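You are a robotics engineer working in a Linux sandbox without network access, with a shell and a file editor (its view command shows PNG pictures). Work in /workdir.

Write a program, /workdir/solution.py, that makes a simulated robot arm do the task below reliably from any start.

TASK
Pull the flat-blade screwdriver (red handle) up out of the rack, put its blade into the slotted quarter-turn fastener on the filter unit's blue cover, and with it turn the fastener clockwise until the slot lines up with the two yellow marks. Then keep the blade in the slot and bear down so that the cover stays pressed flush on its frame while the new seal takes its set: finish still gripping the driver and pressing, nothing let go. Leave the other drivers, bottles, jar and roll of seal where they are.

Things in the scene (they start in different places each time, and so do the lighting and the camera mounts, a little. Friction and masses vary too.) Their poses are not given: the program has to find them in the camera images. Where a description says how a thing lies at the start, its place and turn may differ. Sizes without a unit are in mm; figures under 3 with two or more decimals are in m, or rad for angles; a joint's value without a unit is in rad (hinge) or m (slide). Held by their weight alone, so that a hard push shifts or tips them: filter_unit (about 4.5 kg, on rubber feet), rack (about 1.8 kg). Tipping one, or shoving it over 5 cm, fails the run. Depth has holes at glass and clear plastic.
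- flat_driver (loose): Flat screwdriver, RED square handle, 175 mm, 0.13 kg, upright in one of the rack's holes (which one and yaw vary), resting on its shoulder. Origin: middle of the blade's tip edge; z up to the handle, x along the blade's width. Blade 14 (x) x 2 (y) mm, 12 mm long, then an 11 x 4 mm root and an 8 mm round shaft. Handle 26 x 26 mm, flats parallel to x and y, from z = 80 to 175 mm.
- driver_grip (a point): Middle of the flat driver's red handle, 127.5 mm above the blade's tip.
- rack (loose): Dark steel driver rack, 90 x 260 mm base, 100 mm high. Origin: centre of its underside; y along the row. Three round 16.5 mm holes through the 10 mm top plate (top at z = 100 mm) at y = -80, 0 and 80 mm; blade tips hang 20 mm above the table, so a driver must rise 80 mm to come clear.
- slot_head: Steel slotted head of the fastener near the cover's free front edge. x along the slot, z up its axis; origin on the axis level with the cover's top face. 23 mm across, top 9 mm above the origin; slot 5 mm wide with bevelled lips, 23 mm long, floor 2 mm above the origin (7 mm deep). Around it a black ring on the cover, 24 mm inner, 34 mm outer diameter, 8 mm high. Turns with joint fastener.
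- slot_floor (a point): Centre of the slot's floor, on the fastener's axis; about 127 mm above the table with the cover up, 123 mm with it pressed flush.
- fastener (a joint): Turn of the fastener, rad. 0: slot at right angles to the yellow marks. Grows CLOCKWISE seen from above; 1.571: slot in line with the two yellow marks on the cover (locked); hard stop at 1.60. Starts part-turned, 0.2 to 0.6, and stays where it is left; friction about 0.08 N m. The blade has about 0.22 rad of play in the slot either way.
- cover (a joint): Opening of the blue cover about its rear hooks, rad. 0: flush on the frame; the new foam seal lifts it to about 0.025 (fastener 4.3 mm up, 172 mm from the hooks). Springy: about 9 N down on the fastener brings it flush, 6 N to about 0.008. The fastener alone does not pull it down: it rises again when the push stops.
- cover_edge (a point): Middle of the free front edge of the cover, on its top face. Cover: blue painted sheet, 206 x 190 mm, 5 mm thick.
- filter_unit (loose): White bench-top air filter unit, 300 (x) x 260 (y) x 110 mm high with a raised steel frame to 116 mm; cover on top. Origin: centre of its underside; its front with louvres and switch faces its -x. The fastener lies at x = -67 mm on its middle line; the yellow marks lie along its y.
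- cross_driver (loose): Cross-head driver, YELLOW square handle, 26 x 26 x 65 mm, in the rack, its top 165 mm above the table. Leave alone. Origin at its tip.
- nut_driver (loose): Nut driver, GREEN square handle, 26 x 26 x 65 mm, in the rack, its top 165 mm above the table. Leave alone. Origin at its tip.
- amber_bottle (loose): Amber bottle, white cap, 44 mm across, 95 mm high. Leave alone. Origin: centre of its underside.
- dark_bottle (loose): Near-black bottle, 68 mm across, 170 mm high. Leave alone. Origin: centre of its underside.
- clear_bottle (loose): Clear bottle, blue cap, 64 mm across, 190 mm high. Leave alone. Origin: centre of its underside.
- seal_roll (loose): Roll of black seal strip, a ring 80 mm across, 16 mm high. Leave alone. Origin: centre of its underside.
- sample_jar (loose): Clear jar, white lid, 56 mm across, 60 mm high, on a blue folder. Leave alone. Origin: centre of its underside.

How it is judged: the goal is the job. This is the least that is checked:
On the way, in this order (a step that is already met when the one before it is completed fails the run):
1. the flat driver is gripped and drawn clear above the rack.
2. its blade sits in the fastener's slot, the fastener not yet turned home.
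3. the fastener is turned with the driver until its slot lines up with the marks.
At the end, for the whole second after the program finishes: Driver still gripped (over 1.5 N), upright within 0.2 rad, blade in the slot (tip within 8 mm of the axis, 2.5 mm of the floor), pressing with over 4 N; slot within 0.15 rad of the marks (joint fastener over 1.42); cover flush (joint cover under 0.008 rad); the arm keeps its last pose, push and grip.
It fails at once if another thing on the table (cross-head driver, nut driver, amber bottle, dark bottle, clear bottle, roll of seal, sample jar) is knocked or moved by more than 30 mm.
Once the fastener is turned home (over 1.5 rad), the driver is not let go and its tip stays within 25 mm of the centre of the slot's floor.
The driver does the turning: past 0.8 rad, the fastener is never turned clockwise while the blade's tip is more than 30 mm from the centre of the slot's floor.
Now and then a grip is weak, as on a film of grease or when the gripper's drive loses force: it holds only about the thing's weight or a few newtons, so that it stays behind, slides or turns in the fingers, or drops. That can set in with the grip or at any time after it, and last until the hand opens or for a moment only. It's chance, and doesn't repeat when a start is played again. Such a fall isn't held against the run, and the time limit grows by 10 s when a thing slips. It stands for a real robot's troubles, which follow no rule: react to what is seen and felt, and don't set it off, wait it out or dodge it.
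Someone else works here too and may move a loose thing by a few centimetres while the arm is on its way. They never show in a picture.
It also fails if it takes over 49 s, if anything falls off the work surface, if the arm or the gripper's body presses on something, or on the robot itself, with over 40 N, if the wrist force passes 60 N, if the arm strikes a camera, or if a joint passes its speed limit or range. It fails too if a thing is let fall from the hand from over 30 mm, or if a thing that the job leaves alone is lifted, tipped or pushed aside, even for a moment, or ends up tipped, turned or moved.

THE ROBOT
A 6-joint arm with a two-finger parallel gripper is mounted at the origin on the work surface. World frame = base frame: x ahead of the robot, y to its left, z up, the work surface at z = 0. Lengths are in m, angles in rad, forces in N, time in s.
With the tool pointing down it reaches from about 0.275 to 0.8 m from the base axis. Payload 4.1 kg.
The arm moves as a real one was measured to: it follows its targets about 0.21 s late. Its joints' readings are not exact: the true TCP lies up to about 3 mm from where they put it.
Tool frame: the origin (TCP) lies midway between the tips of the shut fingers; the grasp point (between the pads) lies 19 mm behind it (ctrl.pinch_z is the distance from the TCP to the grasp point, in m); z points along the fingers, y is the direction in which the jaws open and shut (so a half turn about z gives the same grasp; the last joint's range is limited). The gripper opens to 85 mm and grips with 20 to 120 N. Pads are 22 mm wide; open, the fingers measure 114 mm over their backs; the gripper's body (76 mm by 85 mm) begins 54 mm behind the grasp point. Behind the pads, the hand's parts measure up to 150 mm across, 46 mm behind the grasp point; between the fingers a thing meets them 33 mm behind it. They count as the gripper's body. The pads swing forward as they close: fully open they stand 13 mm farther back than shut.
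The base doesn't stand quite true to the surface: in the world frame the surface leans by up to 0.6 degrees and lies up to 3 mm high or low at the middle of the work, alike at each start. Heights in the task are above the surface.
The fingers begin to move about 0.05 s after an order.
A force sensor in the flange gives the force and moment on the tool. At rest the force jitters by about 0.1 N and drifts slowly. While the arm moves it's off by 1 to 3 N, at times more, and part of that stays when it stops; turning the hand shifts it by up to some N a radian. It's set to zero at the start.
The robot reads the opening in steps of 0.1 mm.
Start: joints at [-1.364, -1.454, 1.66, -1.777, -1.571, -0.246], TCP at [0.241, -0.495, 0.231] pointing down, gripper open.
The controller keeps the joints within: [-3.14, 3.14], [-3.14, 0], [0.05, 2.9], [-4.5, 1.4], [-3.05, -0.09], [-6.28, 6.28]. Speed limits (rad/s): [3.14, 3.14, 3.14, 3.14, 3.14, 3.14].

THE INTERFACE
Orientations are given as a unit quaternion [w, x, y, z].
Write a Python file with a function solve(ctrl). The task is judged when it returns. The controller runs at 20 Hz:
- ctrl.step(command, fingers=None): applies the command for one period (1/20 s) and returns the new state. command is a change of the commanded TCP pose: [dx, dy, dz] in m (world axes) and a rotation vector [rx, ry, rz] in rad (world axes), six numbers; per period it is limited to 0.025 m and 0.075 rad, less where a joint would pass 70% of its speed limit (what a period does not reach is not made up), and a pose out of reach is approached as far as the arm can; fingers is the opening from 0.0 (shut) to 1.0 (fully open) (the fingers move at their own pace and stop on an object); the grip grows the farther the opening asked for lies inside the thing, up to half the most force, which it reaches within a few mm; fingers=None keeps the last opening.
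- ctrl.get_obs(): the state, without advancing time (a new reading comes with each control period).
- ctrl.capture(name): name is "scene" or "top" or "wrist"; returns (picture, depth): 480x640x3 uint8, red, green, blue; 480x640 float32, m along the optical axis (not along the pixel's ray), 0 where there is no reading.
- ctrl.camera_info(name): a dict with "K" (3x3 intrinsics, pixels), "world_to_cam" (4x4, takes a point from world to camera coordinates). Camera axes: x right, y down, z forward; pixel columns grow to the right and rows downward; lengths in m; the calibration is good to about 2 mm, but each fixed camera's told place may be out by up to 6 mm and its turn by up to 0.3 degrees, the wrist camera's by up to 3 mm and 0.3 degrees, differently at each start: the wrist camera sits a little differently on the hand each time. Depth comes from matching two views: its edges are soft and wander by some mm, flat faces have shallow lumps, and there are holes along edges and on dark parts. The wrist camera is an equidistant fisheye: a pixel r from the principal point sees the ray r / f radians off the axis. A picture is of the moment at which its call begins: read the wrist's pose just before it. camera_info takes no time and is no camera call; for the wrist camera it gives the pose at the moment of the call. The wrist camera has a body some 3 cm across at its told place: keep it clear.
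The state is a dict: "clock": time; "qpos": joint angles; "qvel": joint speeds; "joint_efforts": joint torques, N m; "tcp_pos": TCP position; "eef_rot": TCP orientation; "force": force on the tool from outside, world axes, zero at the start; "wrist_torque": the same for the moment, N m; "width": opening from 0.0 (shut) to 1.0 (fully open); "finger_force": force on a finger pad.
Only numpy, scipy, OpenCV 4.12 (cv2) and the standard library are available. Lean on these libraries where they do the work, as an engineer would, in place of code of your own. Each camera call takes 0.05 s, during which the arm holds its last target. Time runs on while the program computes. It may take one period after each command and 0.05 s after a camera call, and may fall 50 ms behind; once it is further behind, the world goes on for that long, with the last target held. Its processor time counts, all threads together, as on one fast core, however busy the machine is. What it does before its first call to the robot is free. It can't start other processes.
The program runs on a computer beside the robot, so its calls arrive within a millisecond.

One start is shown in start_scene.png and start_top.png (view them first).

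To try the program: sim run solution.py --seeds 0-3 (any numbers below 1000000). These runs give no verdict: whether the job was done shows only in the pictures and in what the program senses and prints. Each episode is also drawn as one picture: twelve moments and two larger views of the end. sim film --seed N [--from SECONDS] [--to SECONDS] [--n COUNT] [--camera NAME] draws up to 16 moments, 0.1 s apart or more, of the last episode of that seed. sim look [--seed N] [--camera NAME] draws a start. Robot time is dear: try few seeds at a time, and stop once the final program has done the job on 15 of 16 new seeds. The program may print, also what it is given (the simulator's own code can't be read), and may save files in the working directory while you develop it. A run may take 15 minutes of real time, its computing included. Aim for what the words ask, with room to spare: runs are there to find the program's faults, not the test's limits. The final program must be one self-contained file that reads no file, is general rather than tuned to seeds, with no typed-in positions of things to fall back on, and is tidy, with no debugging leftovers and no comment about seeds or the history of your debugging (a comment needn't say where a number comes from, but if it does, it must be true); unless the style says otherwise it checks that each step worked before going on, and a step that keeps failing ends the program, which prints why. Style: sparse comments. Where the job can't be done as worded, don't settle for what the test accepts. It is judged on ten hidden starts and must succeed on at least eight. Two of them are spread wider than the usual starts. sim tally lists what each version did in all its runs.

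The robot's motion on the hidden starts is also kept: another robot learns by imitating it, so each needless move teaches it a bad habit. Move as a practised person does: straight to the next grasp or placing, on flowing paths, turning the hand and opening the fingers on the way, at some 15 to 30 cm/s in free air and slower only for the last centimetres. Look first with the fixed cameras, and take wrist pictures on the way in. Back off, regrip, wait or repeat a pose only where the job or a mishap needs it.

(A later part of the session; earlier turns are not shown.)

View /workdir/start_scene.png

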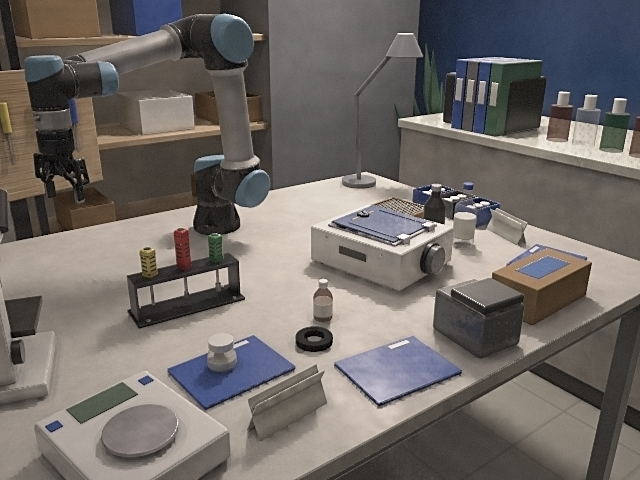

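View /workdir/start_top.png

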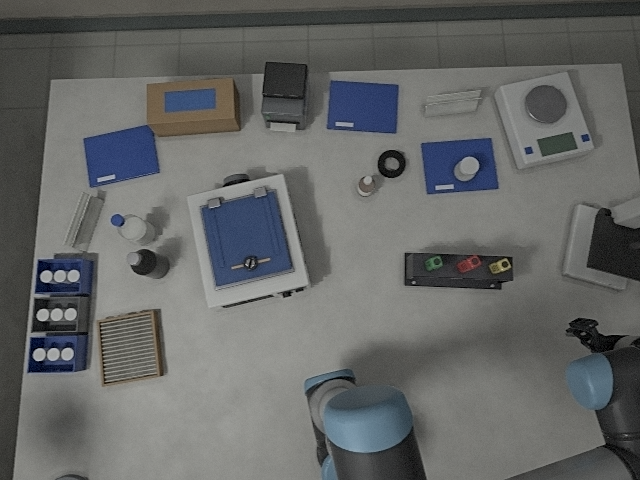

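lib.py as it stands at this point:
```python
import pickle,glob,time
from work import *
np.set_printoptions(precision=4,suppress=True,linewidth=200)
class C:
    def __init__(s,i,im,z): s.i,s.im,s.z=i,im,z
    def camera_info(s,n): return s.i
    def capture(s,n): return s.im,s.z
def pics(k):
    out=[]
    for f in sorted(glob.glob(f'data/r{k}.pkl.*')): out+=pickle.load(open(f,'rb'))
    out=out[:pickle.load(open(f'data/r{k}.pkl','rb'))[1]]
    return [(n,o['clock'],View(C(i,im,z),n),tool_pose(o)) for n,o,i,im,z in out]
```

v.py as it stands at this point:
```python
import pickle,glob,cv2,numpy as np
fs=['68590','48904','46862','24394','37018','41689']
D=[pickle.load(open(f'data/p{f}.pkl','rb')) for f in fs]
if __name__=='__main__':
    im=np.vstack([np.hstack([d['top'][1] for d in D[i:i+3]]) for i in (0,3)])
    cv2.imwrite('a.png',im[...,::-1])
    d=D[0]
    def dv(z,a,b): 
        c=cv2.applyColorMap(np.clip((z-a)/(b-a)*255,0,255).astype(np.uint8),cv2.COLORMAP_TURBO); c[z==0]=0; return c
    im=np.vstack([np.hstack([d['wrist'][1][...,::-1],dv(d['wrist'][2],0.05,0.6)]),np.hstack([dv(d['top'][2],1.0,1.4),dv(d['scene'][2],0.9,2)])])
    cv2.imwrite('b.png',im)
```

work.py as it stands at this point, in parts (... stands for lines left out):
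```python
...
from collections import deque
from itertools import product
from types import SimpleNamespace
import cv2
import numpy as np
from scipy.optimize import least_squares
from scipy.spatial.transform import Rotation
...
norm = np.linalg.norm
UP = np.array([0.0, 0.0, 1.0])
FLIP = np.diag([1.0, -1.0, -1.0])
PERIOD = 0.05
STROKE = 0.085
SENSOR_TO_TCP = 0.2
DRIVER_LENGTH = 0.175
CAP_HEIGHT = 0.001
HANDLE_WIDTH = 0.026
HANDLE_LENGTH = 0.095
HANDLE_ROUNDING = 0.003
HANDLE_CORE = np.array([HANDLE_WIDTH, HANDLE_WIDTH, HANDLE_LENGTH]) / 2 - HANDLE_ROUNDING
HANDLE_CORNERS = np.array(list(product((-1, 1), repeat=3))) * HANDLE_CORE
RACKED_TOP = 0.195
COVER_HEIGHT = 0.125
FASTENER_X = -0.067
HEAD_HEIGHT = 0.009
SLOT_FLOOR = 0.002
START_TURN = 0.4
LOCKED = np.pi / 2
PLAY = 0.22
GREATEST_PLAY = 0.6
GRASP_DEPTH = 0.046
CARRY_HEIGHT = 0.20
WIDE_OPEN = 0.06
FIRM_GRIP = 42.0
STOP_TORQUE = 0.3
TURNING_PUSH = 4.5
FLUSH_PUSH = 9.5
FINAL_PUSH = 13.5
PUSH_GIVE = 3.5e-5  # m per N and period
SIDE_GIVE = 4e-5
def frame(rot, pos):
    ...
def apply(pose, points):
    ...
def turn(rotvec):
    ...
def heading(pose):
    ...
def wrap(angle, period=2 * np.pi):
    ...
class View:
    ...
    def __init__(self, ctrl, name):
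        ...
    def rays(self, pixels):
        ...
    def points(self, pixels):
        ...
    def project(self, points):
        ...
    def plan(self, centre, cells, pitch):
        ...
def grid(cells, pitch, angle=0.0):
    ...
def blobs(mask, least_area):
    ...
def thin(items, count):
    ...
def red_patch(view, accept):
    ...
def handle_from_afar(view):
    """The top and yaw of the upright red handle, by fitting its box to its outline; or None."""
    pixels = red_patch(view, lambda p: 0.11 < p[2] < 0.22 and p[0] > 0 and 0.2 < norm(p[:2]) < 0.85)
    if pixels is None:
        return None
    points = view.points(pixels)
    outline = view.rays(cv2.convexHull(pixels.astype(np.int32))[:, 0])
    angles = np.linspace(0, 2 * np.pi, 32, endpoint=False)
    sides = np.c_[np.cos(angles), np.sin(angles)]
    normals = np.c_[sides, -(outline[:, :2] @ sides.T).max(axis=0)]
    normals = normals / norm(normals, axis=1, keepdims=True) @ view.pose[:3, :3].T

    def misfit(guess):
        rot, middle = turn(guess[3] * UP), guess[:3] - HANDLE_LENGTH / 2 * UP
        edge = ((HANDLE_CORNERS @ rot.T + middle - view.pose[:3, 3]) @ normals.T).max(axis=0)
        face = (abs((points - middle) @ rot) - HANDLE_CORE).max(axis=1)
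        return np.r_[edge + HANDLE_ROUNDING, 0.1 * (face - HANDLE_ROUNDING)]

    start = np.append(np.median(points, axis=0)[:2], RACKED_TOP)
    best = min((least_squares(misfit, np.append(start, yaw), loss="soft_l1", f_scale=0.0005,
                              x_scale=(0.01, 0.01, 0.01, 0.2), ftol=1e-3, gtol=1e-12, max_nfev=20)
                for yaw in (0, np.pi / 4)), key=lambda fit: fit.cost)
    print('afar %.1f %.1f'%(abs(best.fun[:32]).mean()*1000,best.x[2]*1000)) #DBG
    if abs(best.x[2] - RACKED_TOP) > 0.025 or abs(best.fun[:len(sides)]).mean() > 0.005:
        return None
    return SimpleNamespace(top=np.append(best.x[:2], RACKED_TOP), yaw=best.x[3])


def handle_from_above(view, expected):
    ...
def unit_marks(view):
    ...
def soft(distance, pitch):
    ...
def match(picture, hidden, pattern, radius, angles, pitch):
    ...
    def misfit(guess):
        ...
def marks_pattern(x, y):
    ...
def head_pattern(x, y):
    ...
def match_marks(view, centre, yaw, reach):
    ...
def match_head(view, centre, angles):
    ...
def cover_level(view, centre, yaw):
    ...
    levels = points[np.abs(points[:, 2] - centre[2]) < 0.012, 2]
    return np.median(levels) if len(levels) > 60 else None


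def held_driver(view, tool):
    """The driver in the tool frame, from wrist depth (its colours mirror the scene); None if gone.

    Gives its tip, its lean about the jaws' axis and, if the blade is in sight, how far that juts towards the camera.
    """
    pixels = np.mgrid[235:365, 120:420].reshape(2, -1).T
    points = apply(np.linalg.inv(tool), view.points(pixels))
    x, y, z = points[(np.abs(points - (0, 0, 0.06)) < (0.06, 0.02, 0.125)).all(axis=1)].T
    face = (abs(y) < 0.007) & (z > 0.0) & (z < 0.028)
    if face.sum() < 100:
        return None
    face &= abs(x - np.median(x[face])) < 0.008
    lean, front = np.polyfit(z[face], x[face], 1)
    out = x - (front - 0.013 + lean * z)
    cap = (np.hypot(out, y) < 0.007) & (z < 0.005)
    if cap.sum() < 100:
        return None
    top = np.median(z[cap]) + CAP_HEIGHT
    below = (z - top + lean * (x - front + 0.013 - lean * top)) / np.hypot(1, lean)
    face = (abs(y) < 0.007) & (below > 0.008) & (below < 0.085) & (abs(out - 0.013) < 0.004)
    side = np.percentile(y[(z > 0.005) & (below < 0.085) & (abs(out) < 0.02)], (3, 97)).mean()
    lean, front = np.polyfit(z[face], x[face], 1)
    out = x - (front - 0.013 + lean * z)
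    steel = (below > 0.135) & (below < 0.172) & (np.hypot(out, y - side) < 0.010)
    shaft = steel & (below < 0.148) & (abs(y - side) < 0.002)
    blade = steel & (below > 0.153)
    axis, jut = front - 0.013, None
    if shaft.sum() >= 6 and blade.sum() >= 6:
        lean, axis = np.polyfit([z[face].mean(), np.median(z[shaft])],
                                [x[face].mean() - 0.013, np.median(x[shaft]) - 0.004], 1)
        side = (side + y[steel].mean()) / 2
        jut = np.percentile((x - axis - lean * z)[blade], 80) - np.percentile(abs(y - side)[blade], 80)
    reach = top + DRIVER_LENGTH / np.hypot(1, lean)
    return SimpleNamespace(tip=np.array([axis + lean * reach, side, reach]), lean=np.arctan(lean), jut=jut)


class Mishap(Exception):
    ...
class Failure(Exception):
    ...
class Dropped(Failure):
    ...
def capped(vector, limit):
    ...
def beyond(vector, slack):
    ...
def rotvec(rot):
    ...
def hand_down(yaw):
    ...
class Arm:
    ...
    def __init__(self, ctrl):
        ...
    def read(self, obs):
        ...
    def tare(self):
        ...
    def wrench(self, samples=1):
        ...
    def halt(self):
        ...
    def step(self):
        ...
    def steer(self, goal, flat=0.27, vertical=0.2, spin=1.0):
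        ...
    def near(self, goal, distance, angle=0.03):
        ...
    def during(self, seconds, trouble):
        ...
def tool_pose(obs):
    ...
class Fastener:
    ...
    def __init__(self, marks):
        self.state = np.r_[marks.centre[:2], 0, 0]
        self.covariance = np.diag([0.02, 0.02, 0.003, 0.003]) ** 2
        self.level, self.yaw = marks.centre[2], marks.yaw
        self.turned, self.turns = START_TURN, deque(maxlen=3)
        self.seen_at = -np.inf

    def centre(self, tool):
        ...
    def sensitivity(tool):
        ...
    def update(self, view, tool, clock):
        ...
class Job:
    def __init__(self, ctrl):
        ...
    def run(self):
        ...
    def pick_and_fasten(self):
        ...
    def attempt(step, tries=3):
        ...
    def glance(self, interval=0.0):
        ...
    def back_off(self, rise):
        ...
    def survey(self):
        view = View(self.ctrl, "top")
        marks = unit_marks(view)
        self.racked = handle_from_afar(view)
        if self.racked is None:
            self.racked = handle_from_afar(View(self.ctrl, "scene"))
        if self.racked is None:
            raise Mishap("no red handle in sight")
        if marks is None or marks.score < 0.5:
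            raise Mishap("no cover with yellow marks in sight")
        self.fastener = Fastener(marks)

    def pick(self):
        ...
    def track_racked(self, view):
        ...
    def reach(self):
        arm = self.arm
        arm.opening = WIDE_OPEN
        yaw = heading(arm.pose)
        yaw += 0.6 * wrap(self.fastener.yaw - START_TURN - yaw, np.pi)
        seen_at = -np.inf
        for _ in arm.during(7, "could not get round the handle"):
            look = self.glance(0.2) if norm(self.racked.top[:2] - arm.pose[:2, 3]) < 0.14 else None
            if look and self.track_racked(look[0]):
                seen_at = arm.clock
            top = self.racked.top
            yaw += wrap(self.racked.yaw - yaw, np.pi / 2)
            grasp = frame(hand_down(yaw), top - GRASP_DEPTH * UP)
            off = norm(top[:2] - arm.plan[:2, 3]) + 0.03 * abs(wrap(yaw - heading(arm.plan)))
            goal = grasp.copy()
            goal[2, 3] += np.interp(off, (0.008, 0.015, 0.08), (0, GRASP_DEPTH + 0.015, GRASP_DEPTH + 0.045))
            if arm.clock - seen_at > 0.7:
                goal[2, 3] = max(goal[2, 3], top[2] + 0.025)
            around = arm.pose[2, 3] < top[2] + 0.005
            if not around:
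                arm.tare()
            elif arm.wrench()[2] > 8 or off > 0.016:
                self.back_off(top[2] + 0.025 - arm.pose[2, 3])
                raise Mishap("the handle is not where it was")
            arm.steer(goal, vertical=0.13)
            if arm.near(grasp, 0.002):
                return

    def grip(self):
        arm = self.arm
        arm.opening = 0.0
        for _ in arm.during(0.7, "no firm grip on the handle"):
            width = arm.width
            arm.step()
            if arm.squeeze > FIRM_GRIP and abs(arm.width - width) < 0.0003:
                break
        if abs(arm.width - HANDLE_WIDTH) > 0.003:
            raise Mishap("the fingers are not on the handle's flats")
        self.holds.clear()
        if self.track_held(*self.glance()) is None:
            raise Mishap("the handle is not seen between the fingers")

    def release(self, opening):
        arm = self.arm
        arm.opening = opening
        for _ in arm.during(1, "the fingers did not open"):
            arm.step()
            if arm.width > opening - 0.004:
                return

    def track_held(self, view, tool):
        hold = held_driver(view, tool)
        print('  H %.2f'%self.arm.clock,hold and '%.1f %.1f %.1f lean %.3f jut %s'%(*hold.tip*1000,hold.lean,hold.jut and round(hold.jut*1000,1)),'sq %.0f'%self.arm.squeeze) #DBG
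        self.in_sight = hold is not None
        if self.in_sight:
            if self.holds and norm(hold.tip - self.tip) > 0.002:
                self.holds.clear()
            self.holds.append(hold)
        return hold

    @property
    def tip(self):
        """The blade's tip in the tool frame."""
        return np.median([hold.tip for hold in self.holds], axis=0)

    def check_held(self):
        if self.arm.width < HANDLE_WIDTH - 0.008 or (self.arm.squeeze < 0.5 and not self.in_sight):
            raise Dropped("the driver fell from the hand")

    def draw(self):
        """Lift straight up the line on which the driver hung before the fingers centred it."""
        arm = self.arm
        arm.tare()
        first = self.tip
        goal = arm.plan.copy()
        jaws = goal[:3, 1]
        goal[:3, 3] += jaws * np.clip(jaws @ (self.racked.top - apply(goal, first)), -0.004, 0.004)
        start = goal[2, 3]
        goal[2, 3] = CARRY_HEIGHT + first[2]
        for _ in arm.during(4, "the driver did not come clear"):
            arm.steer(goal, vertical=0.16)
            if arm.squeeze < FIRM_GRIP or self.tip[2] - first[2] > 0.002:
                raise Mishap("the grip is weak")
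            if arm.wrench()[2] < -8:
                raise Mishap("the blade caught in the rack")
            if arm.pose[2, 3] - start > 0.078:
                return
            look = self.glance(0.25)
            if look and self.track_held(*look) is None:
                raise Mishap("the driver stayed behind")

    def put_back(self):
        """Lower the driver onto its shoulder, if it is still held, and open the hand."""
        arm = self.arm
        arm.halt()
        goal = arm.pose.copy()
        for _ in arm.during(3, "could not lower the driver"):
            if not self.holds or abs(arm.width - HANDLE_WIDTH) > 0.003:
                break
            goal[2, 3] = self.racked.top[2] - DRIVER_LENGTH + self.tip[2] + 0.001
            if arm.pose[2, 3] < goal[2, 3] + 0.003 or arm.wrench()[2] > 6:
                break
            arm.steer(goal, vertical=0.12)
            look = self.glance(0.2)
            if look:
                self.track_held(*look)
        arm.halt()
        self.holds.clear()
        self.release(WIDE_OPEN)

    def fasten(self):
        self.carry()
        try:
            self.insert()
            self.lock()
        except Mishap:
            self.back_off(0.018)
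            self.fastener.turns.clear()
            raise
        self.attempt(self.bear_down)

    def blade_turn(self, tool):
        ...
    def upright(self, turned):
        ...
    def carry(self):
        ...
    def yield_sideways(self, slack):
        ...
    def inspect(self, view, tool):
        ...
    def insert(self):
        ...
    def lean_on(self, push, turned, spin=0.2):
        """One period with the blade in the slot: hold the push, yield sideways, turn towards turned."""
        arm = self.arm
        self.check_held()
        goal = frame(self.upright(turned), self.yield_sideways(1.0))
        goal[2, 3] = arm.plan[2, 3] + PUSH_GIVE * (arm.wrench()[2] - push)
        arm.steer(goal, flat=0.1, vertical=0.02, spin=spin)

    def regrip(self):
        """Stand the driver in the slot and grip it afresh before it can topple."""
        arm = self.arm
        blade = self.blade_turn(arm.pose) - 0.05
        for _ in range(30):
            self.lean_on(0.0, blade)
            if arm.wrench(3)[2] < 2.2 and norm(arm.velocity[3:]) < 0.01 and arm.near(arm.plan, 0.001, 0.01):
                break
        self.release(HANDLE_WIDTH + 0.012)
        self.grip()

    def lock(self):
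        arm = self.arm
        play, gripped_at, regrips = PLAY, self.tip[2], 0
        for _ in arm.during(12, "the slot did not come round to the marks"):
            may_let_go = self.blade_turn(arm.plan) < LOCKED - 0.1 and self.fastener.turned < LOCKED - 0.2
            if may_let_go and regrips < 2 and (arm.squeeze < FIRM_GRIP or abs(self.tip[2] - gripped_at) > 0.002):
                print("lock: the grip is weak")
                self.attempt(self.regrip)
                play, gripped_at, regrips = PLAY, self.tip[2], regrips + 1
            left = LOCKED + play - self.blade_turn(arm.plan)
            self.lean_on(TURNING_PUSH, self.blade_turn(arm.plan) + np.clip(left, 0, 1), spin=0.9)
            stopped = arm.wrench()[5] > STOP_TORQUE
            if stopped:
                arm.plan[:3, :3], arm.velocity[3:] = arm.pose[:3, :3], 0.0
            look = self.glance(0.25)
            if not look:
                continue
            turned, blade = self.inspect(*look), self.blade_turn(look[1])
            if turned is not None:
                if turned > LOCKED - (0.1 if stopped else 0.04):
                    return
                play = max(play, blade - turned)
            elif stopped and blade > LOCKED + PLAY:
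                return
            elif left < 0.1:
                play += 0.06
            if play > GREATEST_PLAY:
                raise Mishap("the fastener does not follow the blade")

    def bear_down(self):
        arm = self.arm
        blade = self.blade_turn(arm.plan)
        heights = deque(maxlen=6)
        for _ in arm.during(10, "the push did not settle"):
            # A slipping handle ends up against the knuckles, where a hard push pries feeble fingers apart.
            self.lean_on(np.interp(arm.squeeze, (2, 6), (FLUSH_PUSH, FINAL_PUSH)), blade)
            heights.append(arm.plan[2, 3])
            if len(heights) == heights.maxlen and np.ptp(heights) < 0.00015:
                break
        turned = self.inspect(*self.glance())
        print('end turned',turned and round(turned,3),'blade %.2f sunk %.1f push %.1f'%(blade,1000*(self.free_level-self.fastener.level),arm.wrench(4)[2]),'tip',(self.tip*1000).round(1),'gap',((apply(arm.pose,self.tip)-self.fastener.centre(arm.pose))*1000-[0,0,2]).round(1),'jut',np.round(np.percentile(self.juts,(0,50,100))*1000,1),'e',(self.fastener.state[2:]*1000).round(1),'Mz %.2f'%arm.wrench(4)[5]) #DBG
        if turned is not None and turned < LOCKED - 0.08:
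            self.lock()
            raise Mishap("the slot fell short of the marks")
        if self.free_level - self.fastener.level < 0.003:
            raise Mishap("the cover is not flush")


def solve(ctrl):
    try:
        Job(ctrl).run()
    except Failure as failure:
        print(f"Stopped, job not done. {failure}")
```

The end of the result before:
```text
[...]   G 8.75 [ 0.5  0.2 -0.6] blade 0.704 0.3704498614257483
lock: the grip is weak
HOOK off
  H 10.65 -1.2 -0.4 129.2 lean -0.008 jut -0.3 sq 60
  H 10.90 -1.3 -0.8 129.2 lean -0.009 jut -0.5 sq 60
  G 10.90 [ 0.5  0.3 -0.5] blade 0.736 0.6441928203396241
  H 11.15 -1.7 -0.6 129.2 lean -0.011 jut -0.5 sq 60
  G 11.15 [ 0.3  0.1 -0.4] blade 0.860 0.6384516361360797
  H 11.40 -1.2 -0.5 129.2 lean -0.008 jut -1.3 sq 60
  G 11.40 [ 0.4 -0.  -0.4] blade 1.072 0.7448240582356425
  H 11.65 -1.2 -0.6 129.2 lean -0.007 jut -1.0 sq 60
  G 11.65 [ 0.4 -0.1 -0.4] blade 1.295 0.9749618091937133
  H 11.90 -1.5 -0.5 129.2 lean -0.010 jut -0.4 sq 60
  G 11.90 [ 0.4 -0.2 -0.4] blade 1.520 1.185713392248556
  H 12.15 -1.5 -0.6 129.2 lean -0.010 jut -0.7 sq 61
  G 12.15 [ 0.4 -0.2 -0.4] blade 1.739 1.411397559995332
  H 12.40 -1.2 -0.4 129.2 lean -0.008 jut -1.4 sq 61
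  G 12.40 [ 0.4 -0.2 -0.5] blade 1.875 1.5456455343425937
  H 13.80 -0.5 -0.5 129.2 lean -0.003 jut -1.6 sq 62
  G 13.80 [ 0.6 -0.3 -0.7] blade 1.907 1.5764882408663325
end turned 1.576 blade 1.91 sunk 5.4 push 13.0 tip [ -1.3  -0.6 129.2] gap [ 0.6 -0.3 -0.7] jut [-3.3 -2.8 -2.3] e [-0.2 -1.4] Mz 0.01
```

```bash
cd /workdir; python3 - <<'E'
exec(open('ed.py').read())
a=s.index("    print('afar");b=s.index("    return SimpleNamespace(top=np.append(best.x")
s=s[:a]+s[b:]
rep('''    points = view.points(pixels)
    outline =''','''    points = view.points(pixels)
    if np.percentile(points[:, 2], 95) < RACKED_TOP - 0.03:
        return None
    outline =''')
rep('''        seen_at = -np.inf
        for _ in arm.during(7,''','''        seen_at, blind = -np.inf, 0
        for _ in arm.during(7,''')
rep('''                seen_at = arm.clock
            top =''','''                seen_at, blind = arm.clock, 0
            elif look and norm(self.racked.top[:2] - arm.pose[:2, 3]) < 0.02:
                blind += 1
                if blind % 3 == 0:
                    self.racked = handle_from_afar(View(self.ctrl, "scene")) or self.racked
            top =''')
a=s.index("        start = goal[2, 3]\n");b=s.index("    def put_back")
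s=s[:a]+'''        goal[2, 3] = CARRY_HEIGHT + first[2]
        start = apply(arm.pose, first)[2]
        for _ in arm.during(4, "the driver did not come clear"):
            arm.steer(goal, vertical=0.16)
            risen = apply(arm.pose, self.tip)[2] - start
            if arm.width < HANDLE_WIDTH - 0.008 or not self.in_sight:
                raise Mishap("the driver stayed behind")
            # Any higher, and the blade would leave the hole before the arm had stopped.
            if risen < 0.05 and self.grip_is_weak(first):
                raise Mishap("the grip is weak")
            if arm.wrench()[2] < -8:
                raise Mishap("the blade caught in the rack")
            if risen > 0.078:
                return
            look = self.glance(0.25)
            if look:
                self.track_held(*look)

'''+s[b:]
rep('''    def check_held(self):''','''    def grip_is_weak(self, first_tip):
        return self.arm.squeeze < FIRM_GRIP or abs(self.tip[2] - first_tip[2]) > 0.002

    def check_held(self):''')
rep('''        self.holds.clear()
        if self.track_held(*self.glance()) is None:''','''        if self.track_held(*self.glance(), afresh=True) is None:''')
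rep("def track_held(self, view, tool):","def track_held(self, view, tool, afresh=False):")
rep("if self.holds and norm(hold.tip - self.tip) > 0.002:","if afresh or norm(hold.tip - self.tip) > 0.002:")
rep("def regrip(self):","def regrip(self, slack):")
rep('''        self.release(HANDLE_WIDTH + 0.012)
        self.grip()
''','''        self.release(HANDLE_WIDTH + slack)
        try:
            self.grip()
        except Mishap as mishap:
            print(f"regrip: {mishap}")
            self.check_held()
''')
rep("play, gripped_at, regrips = PLAY, self.tip[2], 0","play, first_tip, regrips = PLAY, self.tip, 0")
rep("(arm.squeeze < FIRM_GRIP or abs(self.tip[2] - gripped_at) > 0.002)","self.grip_is_weak(first_tip)")
rep('''                self.attempt(self.regrip)
                play, gripped_at, regrips = PLAY, self.tip[2], regrips + 1
''','''                regrips += 1
                self.regrip(0.012 * regrips)
                play, first_tip = PLAY, self.tip
''')
rep('''        self.carry()
        try:
            self.insert()
            self.lock()
''','''        self.carry()
        carried_tip = self.tip
        try:
            self.insert()
            self.lock(carried_tip)
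''')
rep('''    def lock(self):
        arm = self.arm
        play, first_tip, regrips = PLAY, self.tip, 0''','''    def lock(self, first_tip):
        """Turn until the slot is seen on the marks or, if it cannot be seen, until the stop is felt."""
        arm = self.arm
        play, regrips = PLAY, 0''')
rep("            self.lock()\n","            self.lock(self.tip)\n")
rep("self.fastener.level < 0.003:","self.fastener.level < 0.0036:")
rep('''        print(f"Stopped, job not done. {failure}")
''','''        print(f"Stopped, job not done: {failure}")
    else:
        print(f"Done: slot at {job.fastener.turns[-1]:.2f} rad, "
              f"cover down {1000 * (job.free_level - job.fastener.level):.1f} mm, "
              f"push {job.arm.wrench(4)[2]:.1f} N, grip {job.arm.squeeze:.0f} N")
''')
rep('''    try:
        Job(ctrl).run()''','''    job = Job(ctrl)
    try:
        job.run()''')
rep('''    Gives its tip, its lean about the jaws' axis and, if the blade is in sight, how far that juts towards the camera.
''','''    Gives its tip, its lean about the jaws' axis and, if the blade is in sight, its jut: how much
    farther it reaches along the tool's x than along its y. The square handle does not show that.
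''')
save()
open('solution.py','w').write(''.join(l for l in s.splitlines(True) if '#DBG' not in l))
E
cat > t9.py <<'E'
from lib import *
from v import D
for d in D: print(handle_from_afar(View(C(*d['top']),'top')),handle_from_afar(View(C(*d['scene']),'scene')))
E
python3 t9.py; rm data/r*
sed 's/^        self.fastener = Fastener(marks)/        marks.centre[:2]+=(.01,-.04);self.racked.top[:2]+=(.04,-.01);self.fastener = Fastener(marks)/' work.py | cat - wrap.txt > dev.py; sim run dev.py --seeds 19-20 | grep -v drawn; awk 'length>120' solution.py; wc -l solution.py; sed -n '/^class Mishap/,$p' solution.py
```

```text
namespace(top=array([ 0.471 , -0.2539,  0.195 ]), yaw=np.float64(-0.009851678419070156)) namespace(top=array([ 0.4624, -0.2517,  0.195 ]), yaw=np.float64(-0.05755384489595217))
namespace(top=array([ 0.4554, -0.2141,  0.195 ]), yaw=np.float64(0.05338741114124614)) namespace(top=array([ 0.4617, -0.2247,  0.195 ]), yaw=np.float64(0.24159165560460746))
namespace(top=array([ 0.3762, -0.286 ,  0.195 ]), yaw=np.float64(0.20813146792339415)) namespace(top=array([ 0.37  , -0.2831,  0.195 ]), yaw=np.float64(0.042266341555268414))
namespace(top=array([ 0.4832, -0.3323,  0.195 ]), yaw=np.float64(1.1314672053621486)) namespace(top=array([ 0.4769, -0.3278,  0.195 ]), yaw=np.float64(0.8959795568807644))
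namespace(top=array([ 0.5292, -0.1906,  0.195 ]), yaw=np.float64(0.13272924808752828)) namespace(top=array([ 0.5281, -0.1871,  0.195 ]), yaw=np.float64(-0.0669292487867443))
namespace(top=array([ 0.4682, -0.2274,  0.195 ]), yaw=np.float64(-0.4785386646848964)) namespace(top=array([ 0.4684, -0.2296,  0.195 ]), yaw=np.float64(0.04812207637981061))
seed 19: ran (13.4 s)
  peaks (forces smoothed over 0.04 s; joint_speed as a share of its limit): {'wrist_N': 12.27, 'joint_speed': 0.55}
  printed:
    11.00 end turned 1.586 blade 1.91 sunk 5.5 push 12.8 tip [ -0.1  -1.3 128.8] gap [ 0.3 -0.4 -0.2] jut [-2.9 -2.6 -1.6] e [-1.2 -2.6] Mz 0.09
    11.00 Done: slot at 1.59 rad, cover down 5.5 mm, push 12.8 N, grip 60 N
    data/r34533.pkl T 11.00 fz end 11.3 -> 11.6 sq 60 weak [] [] 0
seed 20: ran (15.75 s)
  peaks (forces smoothed over 0.04 s; joint_speed as a share of its limit): {'wrist_N': 12.39, 'joint_speed': 0.31}; upsets: ['filter_unit was moved 26 mm at 7.0 s']
  printed:
    7.85 fasten: the blade is not in the slot
    13.35 end turned 1.587 blade 1.94 sunk 5.5 push 12.9 tip [ -1.3  -0.  128.7] gap [ 0.1 -0.7  0.2] jut [1.  2.2 2.9] e [-1.7 -0.8] Mz 0.08
    13.35 Done: slot at 1.59 rad, cover down 5.5 mm, push 12.9 N, grip 60 N
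    data/r20158.pkl T 13.35 fz end 12.3 -> 12.5 sq 61 weak [] [] 0
2 run
824 solution.py
class Mishap(Exception):
    """A step went wrong and may be tried again."""


class Failure(Exception):
    """The job cannot go on."""


class Dropped(Failure):
    pass


def capped(vector, limit):
    return vector * min(1.0, limit / (norm(vector) + 1e-12))


def beyond(vector, slack):
    return vector - capped(vector, slack)


def rotvec(rot):
    return Rotation.from_matrix(rot).as_rotvec()


def hand_down(yaw):
    return turn(yaw * UP) @ FLIP


class Arm:
    """Steers the tool towards goals that may change each period, within speed and acceleration limits."""

    def __init__(self, ctrl):
        self.ctrl = ctrl
        self.wrenches = deque(maxlen=8)
        self.zero = np.zeros(6)
        self.opening = None
        self.read(ctrl.get_obs())
        self.plan, self.sent = self.pose.copy(), self.pose.copy()
        self.velocity = np.zeros(6)

    def read(self, obs):
        self.clock = obs["clock"]
        self.pose = tool_pose(obs)
        self.width = obs["width"] * STROKE
        self.squeeze = obs["finger_force"]
        self.wrenches.append(np.r_[obs["force"], obs["wrist_torque"]])

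    def tare(self):
        self.zero = np.median(self.wrenches, axis=0)

    def wrench(self, samples=1):
        return np.mean(list(self.wrenches)[-samples:], axis=0) - self.zero

    def halt(self):
        self.plan, self.velocity = self.pose.copy(), np.zeros(6)

    def step(self):
        move = capped(self.plan[:3, 3] - self.sent[:3, 3], 0.024)
        spin = rotvec(self.plan[:3, :3] @ self.sent[:3, :3].T)
        # The last joint also has to undo the base's swing.
        spin = capped(spin, min(0.072, 0.105 - norm(move[:2]) / max(norm(self.sent[:2, 3]), 0.27)))
        self.sent = frame(turn(spin) @ self.sent[:3, :3], self.sent[:3, 3] + move)
        self.read(self.ctrl.step(np.r_[move, spin], None if self.opening is None else self.opening / STROKE))

    def steer(self, goal, flat=0.27, vertical=0.2, spin=1.0):
        dt = min(self.ctrl.get_obs()["clock"] - self.clock + PERIOD, 2 * PERIOD)
        gap = np.r_[goal[:3, 3] - self.plan[:3, 3], rotvec(goal[:3, :3] @ self.plan[:3, :3].T)]
        for part, top_speed, accel in ((np.s_[:2], flat, 0.6), (np.s_[2:3], vertical, 0.7), (np.s_[3:], spin, 3.5)):
            brake = 0.7 * accel
            speed = min(top_speed, np.sqrt(2 * brake * norm(gap[part]) + (brake * dt / 2) ** 2) - brake * dt / 2)
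            self.velocity[part] += capped(capped(gap[part] / dt, speed) - self.velocity[part], accel * dt)
        self.plan = frame(turn(self.velocity[3:] * dt) @ self.plan[:3, :3], self.plan[:3, 3] + self.velocity[:3] * dt)
        self.step()

    def near(self, goal, distance, angle=0.03):
        return (norm(goal[:3, 3] - self.pose[:3, 3]) < distance
                and norm(rotvec(goal[:3, :3] @ self.pose[:3, :3].T)) < angle)

    def during(self, seconds, trouble):
        """Iterate until the caller breaks off; running out of time is a mishap."""
        deadline = self.clock + seconds
        while self.clock < deadline:
            yield
        raise Mishap(trouble)


def tool_pose(obs):
    return frame(Rotation.from_quat(obs["eef_rot"], scalar_first=True).as_matrix(), obs["tcp_pos"])


class Fastener:
    """Tracks the fastener, along with the wrist camera's mounting error, which turns with the hand."""

    def __init__(self, marks):
        self.state = np.r_[marks.centre[:2], 0, 0]
        self.covariance = np.diag([0.02, 0.02, 0.003, 0.003]) ** 2
        self.level, self.yaw = marks.centre[2], marks.yaw
        self.turned, self.turns = START_TURN, deque(maxlen=3)
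        self.seen_at = -np.inf

    def centre(self, tool):
        return np.append(self.sensitivity(tool) @ self.state, self.level)

    @staticmethod
    def sensitivity(tool):
        return np.c_[np.eye(2), tool[:2, :2]]

    def update(self, view, tool, clock):
        """Take in a wrist picture; gives the slot's turn, if that is clearly seen."""
        expected = self.centre(tool)
        marks = match_marks(view, expected, self.yaw, 0.06)
        level = cover_level(view, marks.centre, marks.yaw) if marks.score > 0.85 else None
        if level is None:
            return None
        sight = marks.centre - view.pose[:3, 3]
        centre = marks.centre + sight * (level - marks.centre[2]) / sight[2]
        head = match_head(view, centre, marks.yaw - np.linspace(0, 1.6, 9))
        clear = head.score > 0.65 and norm(head.centre - centre) < 0.0025
        if clear and head.score > 0.8:
            centre = (centre + head.centre) / 2
        surprise = (centre - expected)[:2]
        self.covariance[:2, :2] += np.eye(2) * (0.02 if norm(surprise) > 0.004 else 0.0004) ** 2
        h = self.sensitivity(tool)
        gain = self.covariance @ h.T @ np.linalg.inv(h @ self.covariance @ h.T + np.eye(2) * 0.0004 ** 2)
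        self.state += gain @ surprise
        self.covariance -= gain @ h @ self.covariance
        self.level, self.yaw, self.seen_at = level, marks.yaw, clock
        if not clear:
            return None
        self.turns.append(marks.yaw - head.slot)
        self.turned = np.median(self.turns)
        return self.turns[-1]


class Job:
    def __init__(self, ctrl):
        self.ctrl = ctrl
        self.arm = Arm(ctrl)
        self.looked_at = -np.inf
        self.holds = deque(maxlen=8)
        self.juts = []
        self.in_sight = False
        self.give = np.zeros(3)
        self.racked = self.fastener = self.free_level = None

    def run(self):
        self.attempt(self.survey)
        self.attempt(self.pick_and_fasten, tries=2)

    def pick_and_fasten(self):
        self.attempt(self.pick, tries=4)
        try:
            self.attempt(self.fasten, tries=5)
        except Dropped:
            self.back_off(0.01)
            self.racked = handle_from_afar(View(self.ctrl, "scene"))
            if self.racked is None:
                raise
            raise Mishap("the driver fell back into the rack") from None

    @staticmethod
    def attempt(step, tries=3):
        for _ in range(tries):
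            try:
                return step()
            except Mishap as mishap:
                reason = f"{step.__name__}: {mishap}"
                print(reason)
        raise Failure(reason)

    def glance(self, interval=0.0):
        """A wrist view with the tool's pose, if the last one is that old."""
        if self.arm.clock - self.looked_at < interval - 0.01 and interval:
            return None
        obs = self.ctrl.get_obs()
        self.looked_at = obs["clock"]
        return View(self.ctrl, "wrist"), tool_pose(obs)

    def back_off(self, rise):
        arm = self.arm
        arm.halt()
        goal = frame(arm.pose[:3, :3], arm.pose[:3, 3] + rise * UP)
        arm.plan[2, 3] += rise / 3
        for _ in arm.during(2, "could not back off"):
            arm.steer(goal)
            if arm.near(goal, rise / 4):
                return

    def survey(self):
        view = View(self.ctrl, "top")
        marks = unit_marks(view)
        self.racked = handle_from_afar(view)
        if self.racked is None:
            self.racked = handle_from_afar(View(self.ctrl, "scene"))
        if self.racked is None:
            raise Mishap("no red handle in sight")
        if marks is None or marks.score < 0.5:
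            raise Mishap("no cover with yellow marks in sight")
        self.fastener = Fastener(marks)

    def pick(self):
        self.reach()
        try:
            self.grip()
            self.juts.clear()
            self.draw()
        except Mishap:
            self.put_back()
            raise

    def track_racked(self, view):
        seen, known = handle_from_above(view, self.racked.top), self.racked
        if seen is None:
            return False
        twist = wrap(seen.yaw - known.yaw, np.pi / 2)
        weight = 0.4 if norm(seen.top - known.top) < 0.002 and abs(twist) < 0.1 else 1.0
        known.top += weight * (seen.top - known.top)
        known.yaw += weight * twist
        return True

    def reach(self):
        arm = self.arm
        arm.opening = WIDE_OPEN
        yaw = heading(arm.pose)
        yaw += 0.6 * wrap(self.fastener.yaw - START_TURN - yaw, np.pi)
        seen_at, blind = -np.inf, 0
        for _ in arm.during(7, "could not get round the handle"):
            look = self.glance(0.2) if norm(self.racked.top[:2] - arm.pose[:2, 3]) < 0.14 else None
            if look and self.track_racked(look[0]):
                seen_at, blind = arm.clock, 0
            elif look and norm(self.racked.top[:2] - arm.pose[:2, 3]) < 0.02:
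                blind += 1
                if blind % 3 == 0:
                    self.racked = handle_from_afar(View(self.ctrl, "scene")) or self.racked
            top = self.racked.top
            yaw += wrap(self.racked.yaw - yaw, np.pi / 2)
            grasp = frame(hand_down(yaw), top - GRASP_DEPTH * UP)
            off = norm(top[:2] - arm.plan[:2, 3]) + 0.03 * abs(wrap(yaw - heading(arm.plan)))
            goal = grasp.copy()
            goal[2, 3] += np.interp(off, (0.008, 0.015, 0.08), (0, GRASP_DEPTH + 0.015, GRASP_DEPTH + 0.045))
            if arm.clock - seen_at > 0.7:
                goal[2, 3] = max(goal[2, 3], top[2] + 0.025)
            around = arm.pose[2, 3] < top[2] + 0.005
            if not around:
                arm.tare()
            elif arm.wrench()[2] > 8 or off > 0.016:
                self.back_off(top[2] + 0.025 - arm.pose[2, 3])
                raise Mishap("the handle is not where it was")
            arm.steer(goal, vertical=0.13)
            if arm.near(grasp, 0.002):
                return

    def grip(self):
        arm = self.arm
        arm.opening = 0.0
        for _ in arm.during(0.7, "no firm grip on the handle"):
            width = arm.width
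            arm.step()
            if arm.squeeze > FIRM_GRIP and abs(arm.width - width) < 0.0003:
                break
        if abs(arm.width - HANDLE_WIDTH) > 0.003:
            raise Mishap("the fingers are not on the handle's flats")
        if self.track_held(*self.glance(), afresh=True) is None:
            raise Mishap("the handle is not seen between the fingers")

    def release(self, opening):
        arm = self.arm
        arm.opening = opening
        for _ in arm.during(1, "the fingers did not open"):
            arm.step()
            if arm.width > opening - 0.004:
                return

    def track_held(self, view, tool, afresh=False):
        hold = held_driver(view, tool)
        self.in_sight = hold is not None
        if self.in_sight:
            if afresh or norm(hold.tip - self.tip) > 0.002:
                self.holds.clear()
            self.holds.append(hold)
        return hold

    @property
    def tip(self):
        """The blade's tip in the tool frame."""
        return np.median([hold.tip for hold in self.holds], axis=0)

    def grip_is_weak(self, first_tip):
        return self.arm.squeeze < FIRM_GRIP or abs(self.tip[2] - first_tip[2]) > 0.002

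    def check_held(self):
        if self.arm.width < HANDLE_WIDTH - 0.008 or (self.arm.squeeze < 0.5 and not self.in_sight):
            raise Dropped("the driver fell from the hand")

    def draw(self):
        """Lift straight up the line on which the driver hung before the fingers centred it."""
        arm = self.arm
        arm.tare()
        first = self.tip
        goal = arm.plan.copy()
        jaws = goal[:3, 1]
        goal[:3, 3] += jaws * np.clip(jaws @ (self.racked.top - apply(goal, first)), -0.004, 0.004)
        goal[2, 3] = CARRY_HEIGHT + first[2]
        start = apply(arm.pose, first)[2]
        for _ in arm.during(4, "the driver did not come clear"):
            arm.steer(goal, vertical=0.16)
            risen = apply(arm.pose, self.tip)[2] - start
            if arm.width < HANDLE_WIDTH - 0.008 or not self.in_sight:
                raise Mishap("the driver stayed behind")
            # Any higher, and the blade would leave the hole before the arm had stopped.
            if risen < 0.05 and self.grip_is_weak(first):
                raise Mishap("the grip is weak")
            if arm.wrench()[2] < -8:
                raise Mishap("the blade caught in the rack")
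            if risen > 0.078:
                return
            look = self.glance(0.25)
            if look:
                self.track_held(*look)

    def put_back(self):
        """Lower the driver onto its shoulder, if it is still held, and open the hand."""
        arm = self.arm
        arm.halt()
        goal = arm.pose.copy()
        for _ in arm.during(3, "could not lower the driver"):
            if not self.holds or abs(arm.width - HANDLE_WIDTH) > 0.003:
                break
            goal[2, 3] = self.racked.top[2] - DRIVER_LENGTH + self.tip[2] + 0.001
            if arm.pose[2, 3] < goal[2, 3] + 0.003 or arm.wrench()[2] > 6:
                break
            arm.steer(goal, vertical=0.12)
            look = self.glance(0.2)
            if look:
                self.track_held(*look)
        arm.halt()
        self.holds.clear()
        self.release(WIDE_OPEN)

    def fasten(self):
        self.carry()
        carried_tip = self.tip
        try:
            self.insert()
            self.lock(carried_tip)
        except Mishap:
            self.back_off(0.018)
            self.fastener.turns.clear()
            raise
        self.attempt(self.bear_down)

    def blade_turn(self, tool):
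        """The turn of the fastener at which its slot would lie along the blade."""
        across = np.pi / 2 if self.juts and np.median(self.juts) < 0 else 0.0
        return 1 + wrap(self.fastener.yaw + across - heading(tool) - 1, np.pi)

    def upright(self, turned):
        """The tool's orientation that holds the driver upright with its blade at this turn."""
        yaw = heading(self.arm.plan) + wrap(self.blade_turn(self.arm.plan) - turned, np.pi)
        lean = np.median([hold.lean for hold in self.holds])
        return hand_down(yaw) @ turn((0, -beyond(lean, 0.015), 0))

    def carry(self):
        arm, fastener = self.arm, self.fastener
        blind = 0
        for _ in arm.during(8, "could not line the blade up with the slot"):
            self.check_held()
            rot = self.upright(fastener.turned) if len(self.juts) > 1 else arm.plan[:3, :3]
            goal = frame(rot, fastener.centre(rot) + HEAD_HEIGHT * UP - rot @ self.tip)
            height = arm.pose[2, 3] - goal[2, 3]
            off, behind = (norm(goal[:2, 3] - pose[:2, 3]) + 0.02 * abs(wrap(heading(goal) - heading(pose)))
                           for pose in (arm.plan, arm.pose))
            sure = arm.clock - fastener.seen_at < 0.5 and len(fastener.turns) > 0 and len(self.juts) > 1
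            if sure and len(fastener.turns) > 1 and behind < 0.0015 and height < 0.008:
                return
            rise = np.interp(off, (0.002, 0.006, 0.12), (0.003, 0.015, CARRY_HEIGHT - fastener.level - HEAD_HEIGHT))
            goal[2, 3] += rise if sure else max(rise, np.clip(arm.plan[2, 3] - goal[2, 3], 0.012, 0.03))
            if sure or (behind > 0.01 and blind < 12):
                blind = 0
            else:
                blind += 1
            if blind >= 12 and fastener.turned < LOCKED - 0.2:
                # The handle may be hiding the fastener: bring the camera over it.
                goal[:3, 3] += 0.01 * UP - 0.05 * rot[:, 0]
            arm.steer(goal)
            look = self.glance(0.2 if behind < 0.06 or len(self.juts) < 2 else 0.3)
            if look:
                hold = self.track_held(*look)
                if hold and hold.jut is not None and height > 0.015:
                    self.juts.append(hold.jut)
                if behind < 0.15:
                    fastener.update(*look, arm.clock)

    def yield_sideways(self, slack):
        """Give way to the force across the tip, taken from the moment, whose bias counts for less."""
        moment = self.arm.wrench(2)[3:]
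        force = np.array([-moment[1], moment[0], 0]) / (SENSOR_TO_TCP + self.tip[2])
        self.give = capped(self.give + SIDE_GIVE * beyond(force, slack), 0.006)
        rot = self.arm.plan[:3, :3]
        return self.fastener.centre(rot) + self.give - rot @ self.tip

    def inspect(self, view, tool):
        """Check that the blade is down in the slot; gives the slot's turn, if that is clearly seen."""
        self.track_held(view, tool)
        turned = self.fastener.update(view, tool, self.arm.clock)
        gap = apply(tool, self.tip) - self.fastener.centre(tool) - SLOT_FLOOR * UP
        if not -0.005 < gap[2] < 0.003 or norm(gap[:2]) > 0.007:
            raise Mishap("the blade is not in the slot")
        return turned

    def insert(self):
        arm = self.arm
        arm.tare()
        self.give, self.free_level = np.zeros(3), self.fastener.level
        for _ in arm.during(2, "the blade met nothing"):
            self.check_held()
            arm.steer(frame(self.upright(self.fastener.turned), self.yield_sideways(0.6) - 0.03 * UP), vertical=0.02)
            sunk = self.free_level - apply(arm.pose, self.tip)[2]
            if arm.wrench(2)[2] > 1.8 or sunk > 0.003:
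                break
        arm.plan[2, 3], arm.velocity[2] = arm.pose[2, 3] - 0.001, 0.0
        arm.step()
        self.inspect(*self.glance())
        if self.fastener.seen_at < arm.clock:
            raise Mishap("the fastener is not under the blade")

    def lean_on(self, push, turned, spin=0.2):
        """One period with the blade in the slot: hold the push, yield sideways, turn towards turned."""
        arm = self.arm
        self.check_held()
        goal = frame(self.upright(turned), self.yield_sideways(1.0))
        goal[2, 3] = arm.plan[2, 3] + PUSH_GIVE * (arm.wrench()[2] - push)
        arm.steer(goal, flat=0.1, vertical=0.02, spin=spin)

    def regrip(self, slack):
        """Stand the driver in the slot and grip it afresh before it can topple."""
        arm = self.arm
        blade = self.blade_turn(arm.pose) - 0.05
        for _ in range(30):
            self.lean_on(0.0, blade)
            if arm.wrench(3)[2] < 2.2 and norm(arm.velocity[3:]) < 0.01 and arm.near(arm.plan, 0.001, 0.01):
                break
        self.release(HANDLE_WIDTH + slack)
        try:
            self.grip()
        except Mishap as mishap:
            print(f"regrip: {mishap}")
            self.check_held()

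    def lock(self, first_tip):
        """Turn until the slot is seen on the marks or, if it cannot be seen, until the stop is felt."""
        arm = self.arm
        play, regrips = PLAY, 0
        for _ in arm.during(12, "the slot did not come round to the marks"):
            may_let_go = self.blade_turn(arm.plan) < LOCKED - 0.1 and self.fastener.turned < LOCKED - 0.2
            if may_let_go and regrips < 2 and self.grip_is_weak(first_tip):
                print("lock: the grip is weak")
                regrips += 1
                self.regrip(0.012 * regrips)
                play, first_tip = PLAY, self.tip
            left = LOCKED + play - self.blade_turn(arm.plan)
            self.lean_on(TURNING_PUSH, self.blade_turn(arm.plan) + np.clip(left, 0, 1), spin=0.9)
            stopped = arm.wrench()[5] > STOP_TORQUE
            if stopped:
                arm.plan[:3, :3], arm.velocity[3:] = arm.pose[:3, :3], 0.0
            look = self.glance(0.25)
            if not look:
                continue
            turned, blade = self.inspect(*look), self.blade_turn(look[1])
            if turned is not None:
                if turned > LOCKED - (0.1 if stopped else 0.04):
                    return
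                play = max(play, blade - turned)
            elif stopped and blade > LOCKED + PLAY:
                return
            elif left < 0.1:
                play += 0.06
            if play > GREATEST_PLAY:
                raise Mishap("the fastener does not follow the blade")

    def bear_down(self):
        arm = self.arm
        blade = self.blade_turn(arm.plan)
        heights = deque(maxlen=6)
        for _ in arm.during(10, "the push did not settle"):
            # A slipping handle ends up against the knuckles, where a hard push pries feeble fingers apart.
            self.lean_on(np.interp(arm.squeeze, (2, 6), (FLUSH_PUSH, FINAL_PUSH)), blade)
            heights.append(arm.plan[2, 3])
            if len(heights) == heights.maxlen and np.ptp(heights) < 0.00015:
                break
        turned = self.inspect(*self.glance())
        if turned is not None and turned < LOCKED - 0.08:
            self.lock(self.tip)
            raise Mishap("the slot fell short of the marks")
        if self.free_level - self.fastener.level < 0.0036:
            raise Mishap("the cover is not flush")


def solve(ctrl):
    job = Job(ctrl)
    try:
        job.run()
    except Failure as failure:
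        print(f"Stopped, job not done: {failure}")
    else:
        print(f"Done: slot at {job.fastener.turns[-1]:.2f} rad, "
              f"cover down {1000 * (job.free_level - job.fastener.level):.1f} mm, "
              f"push {job.arm.wrench(4)[2]:.1f} N, grip {job.arm.squeeze:.0f} N")
```

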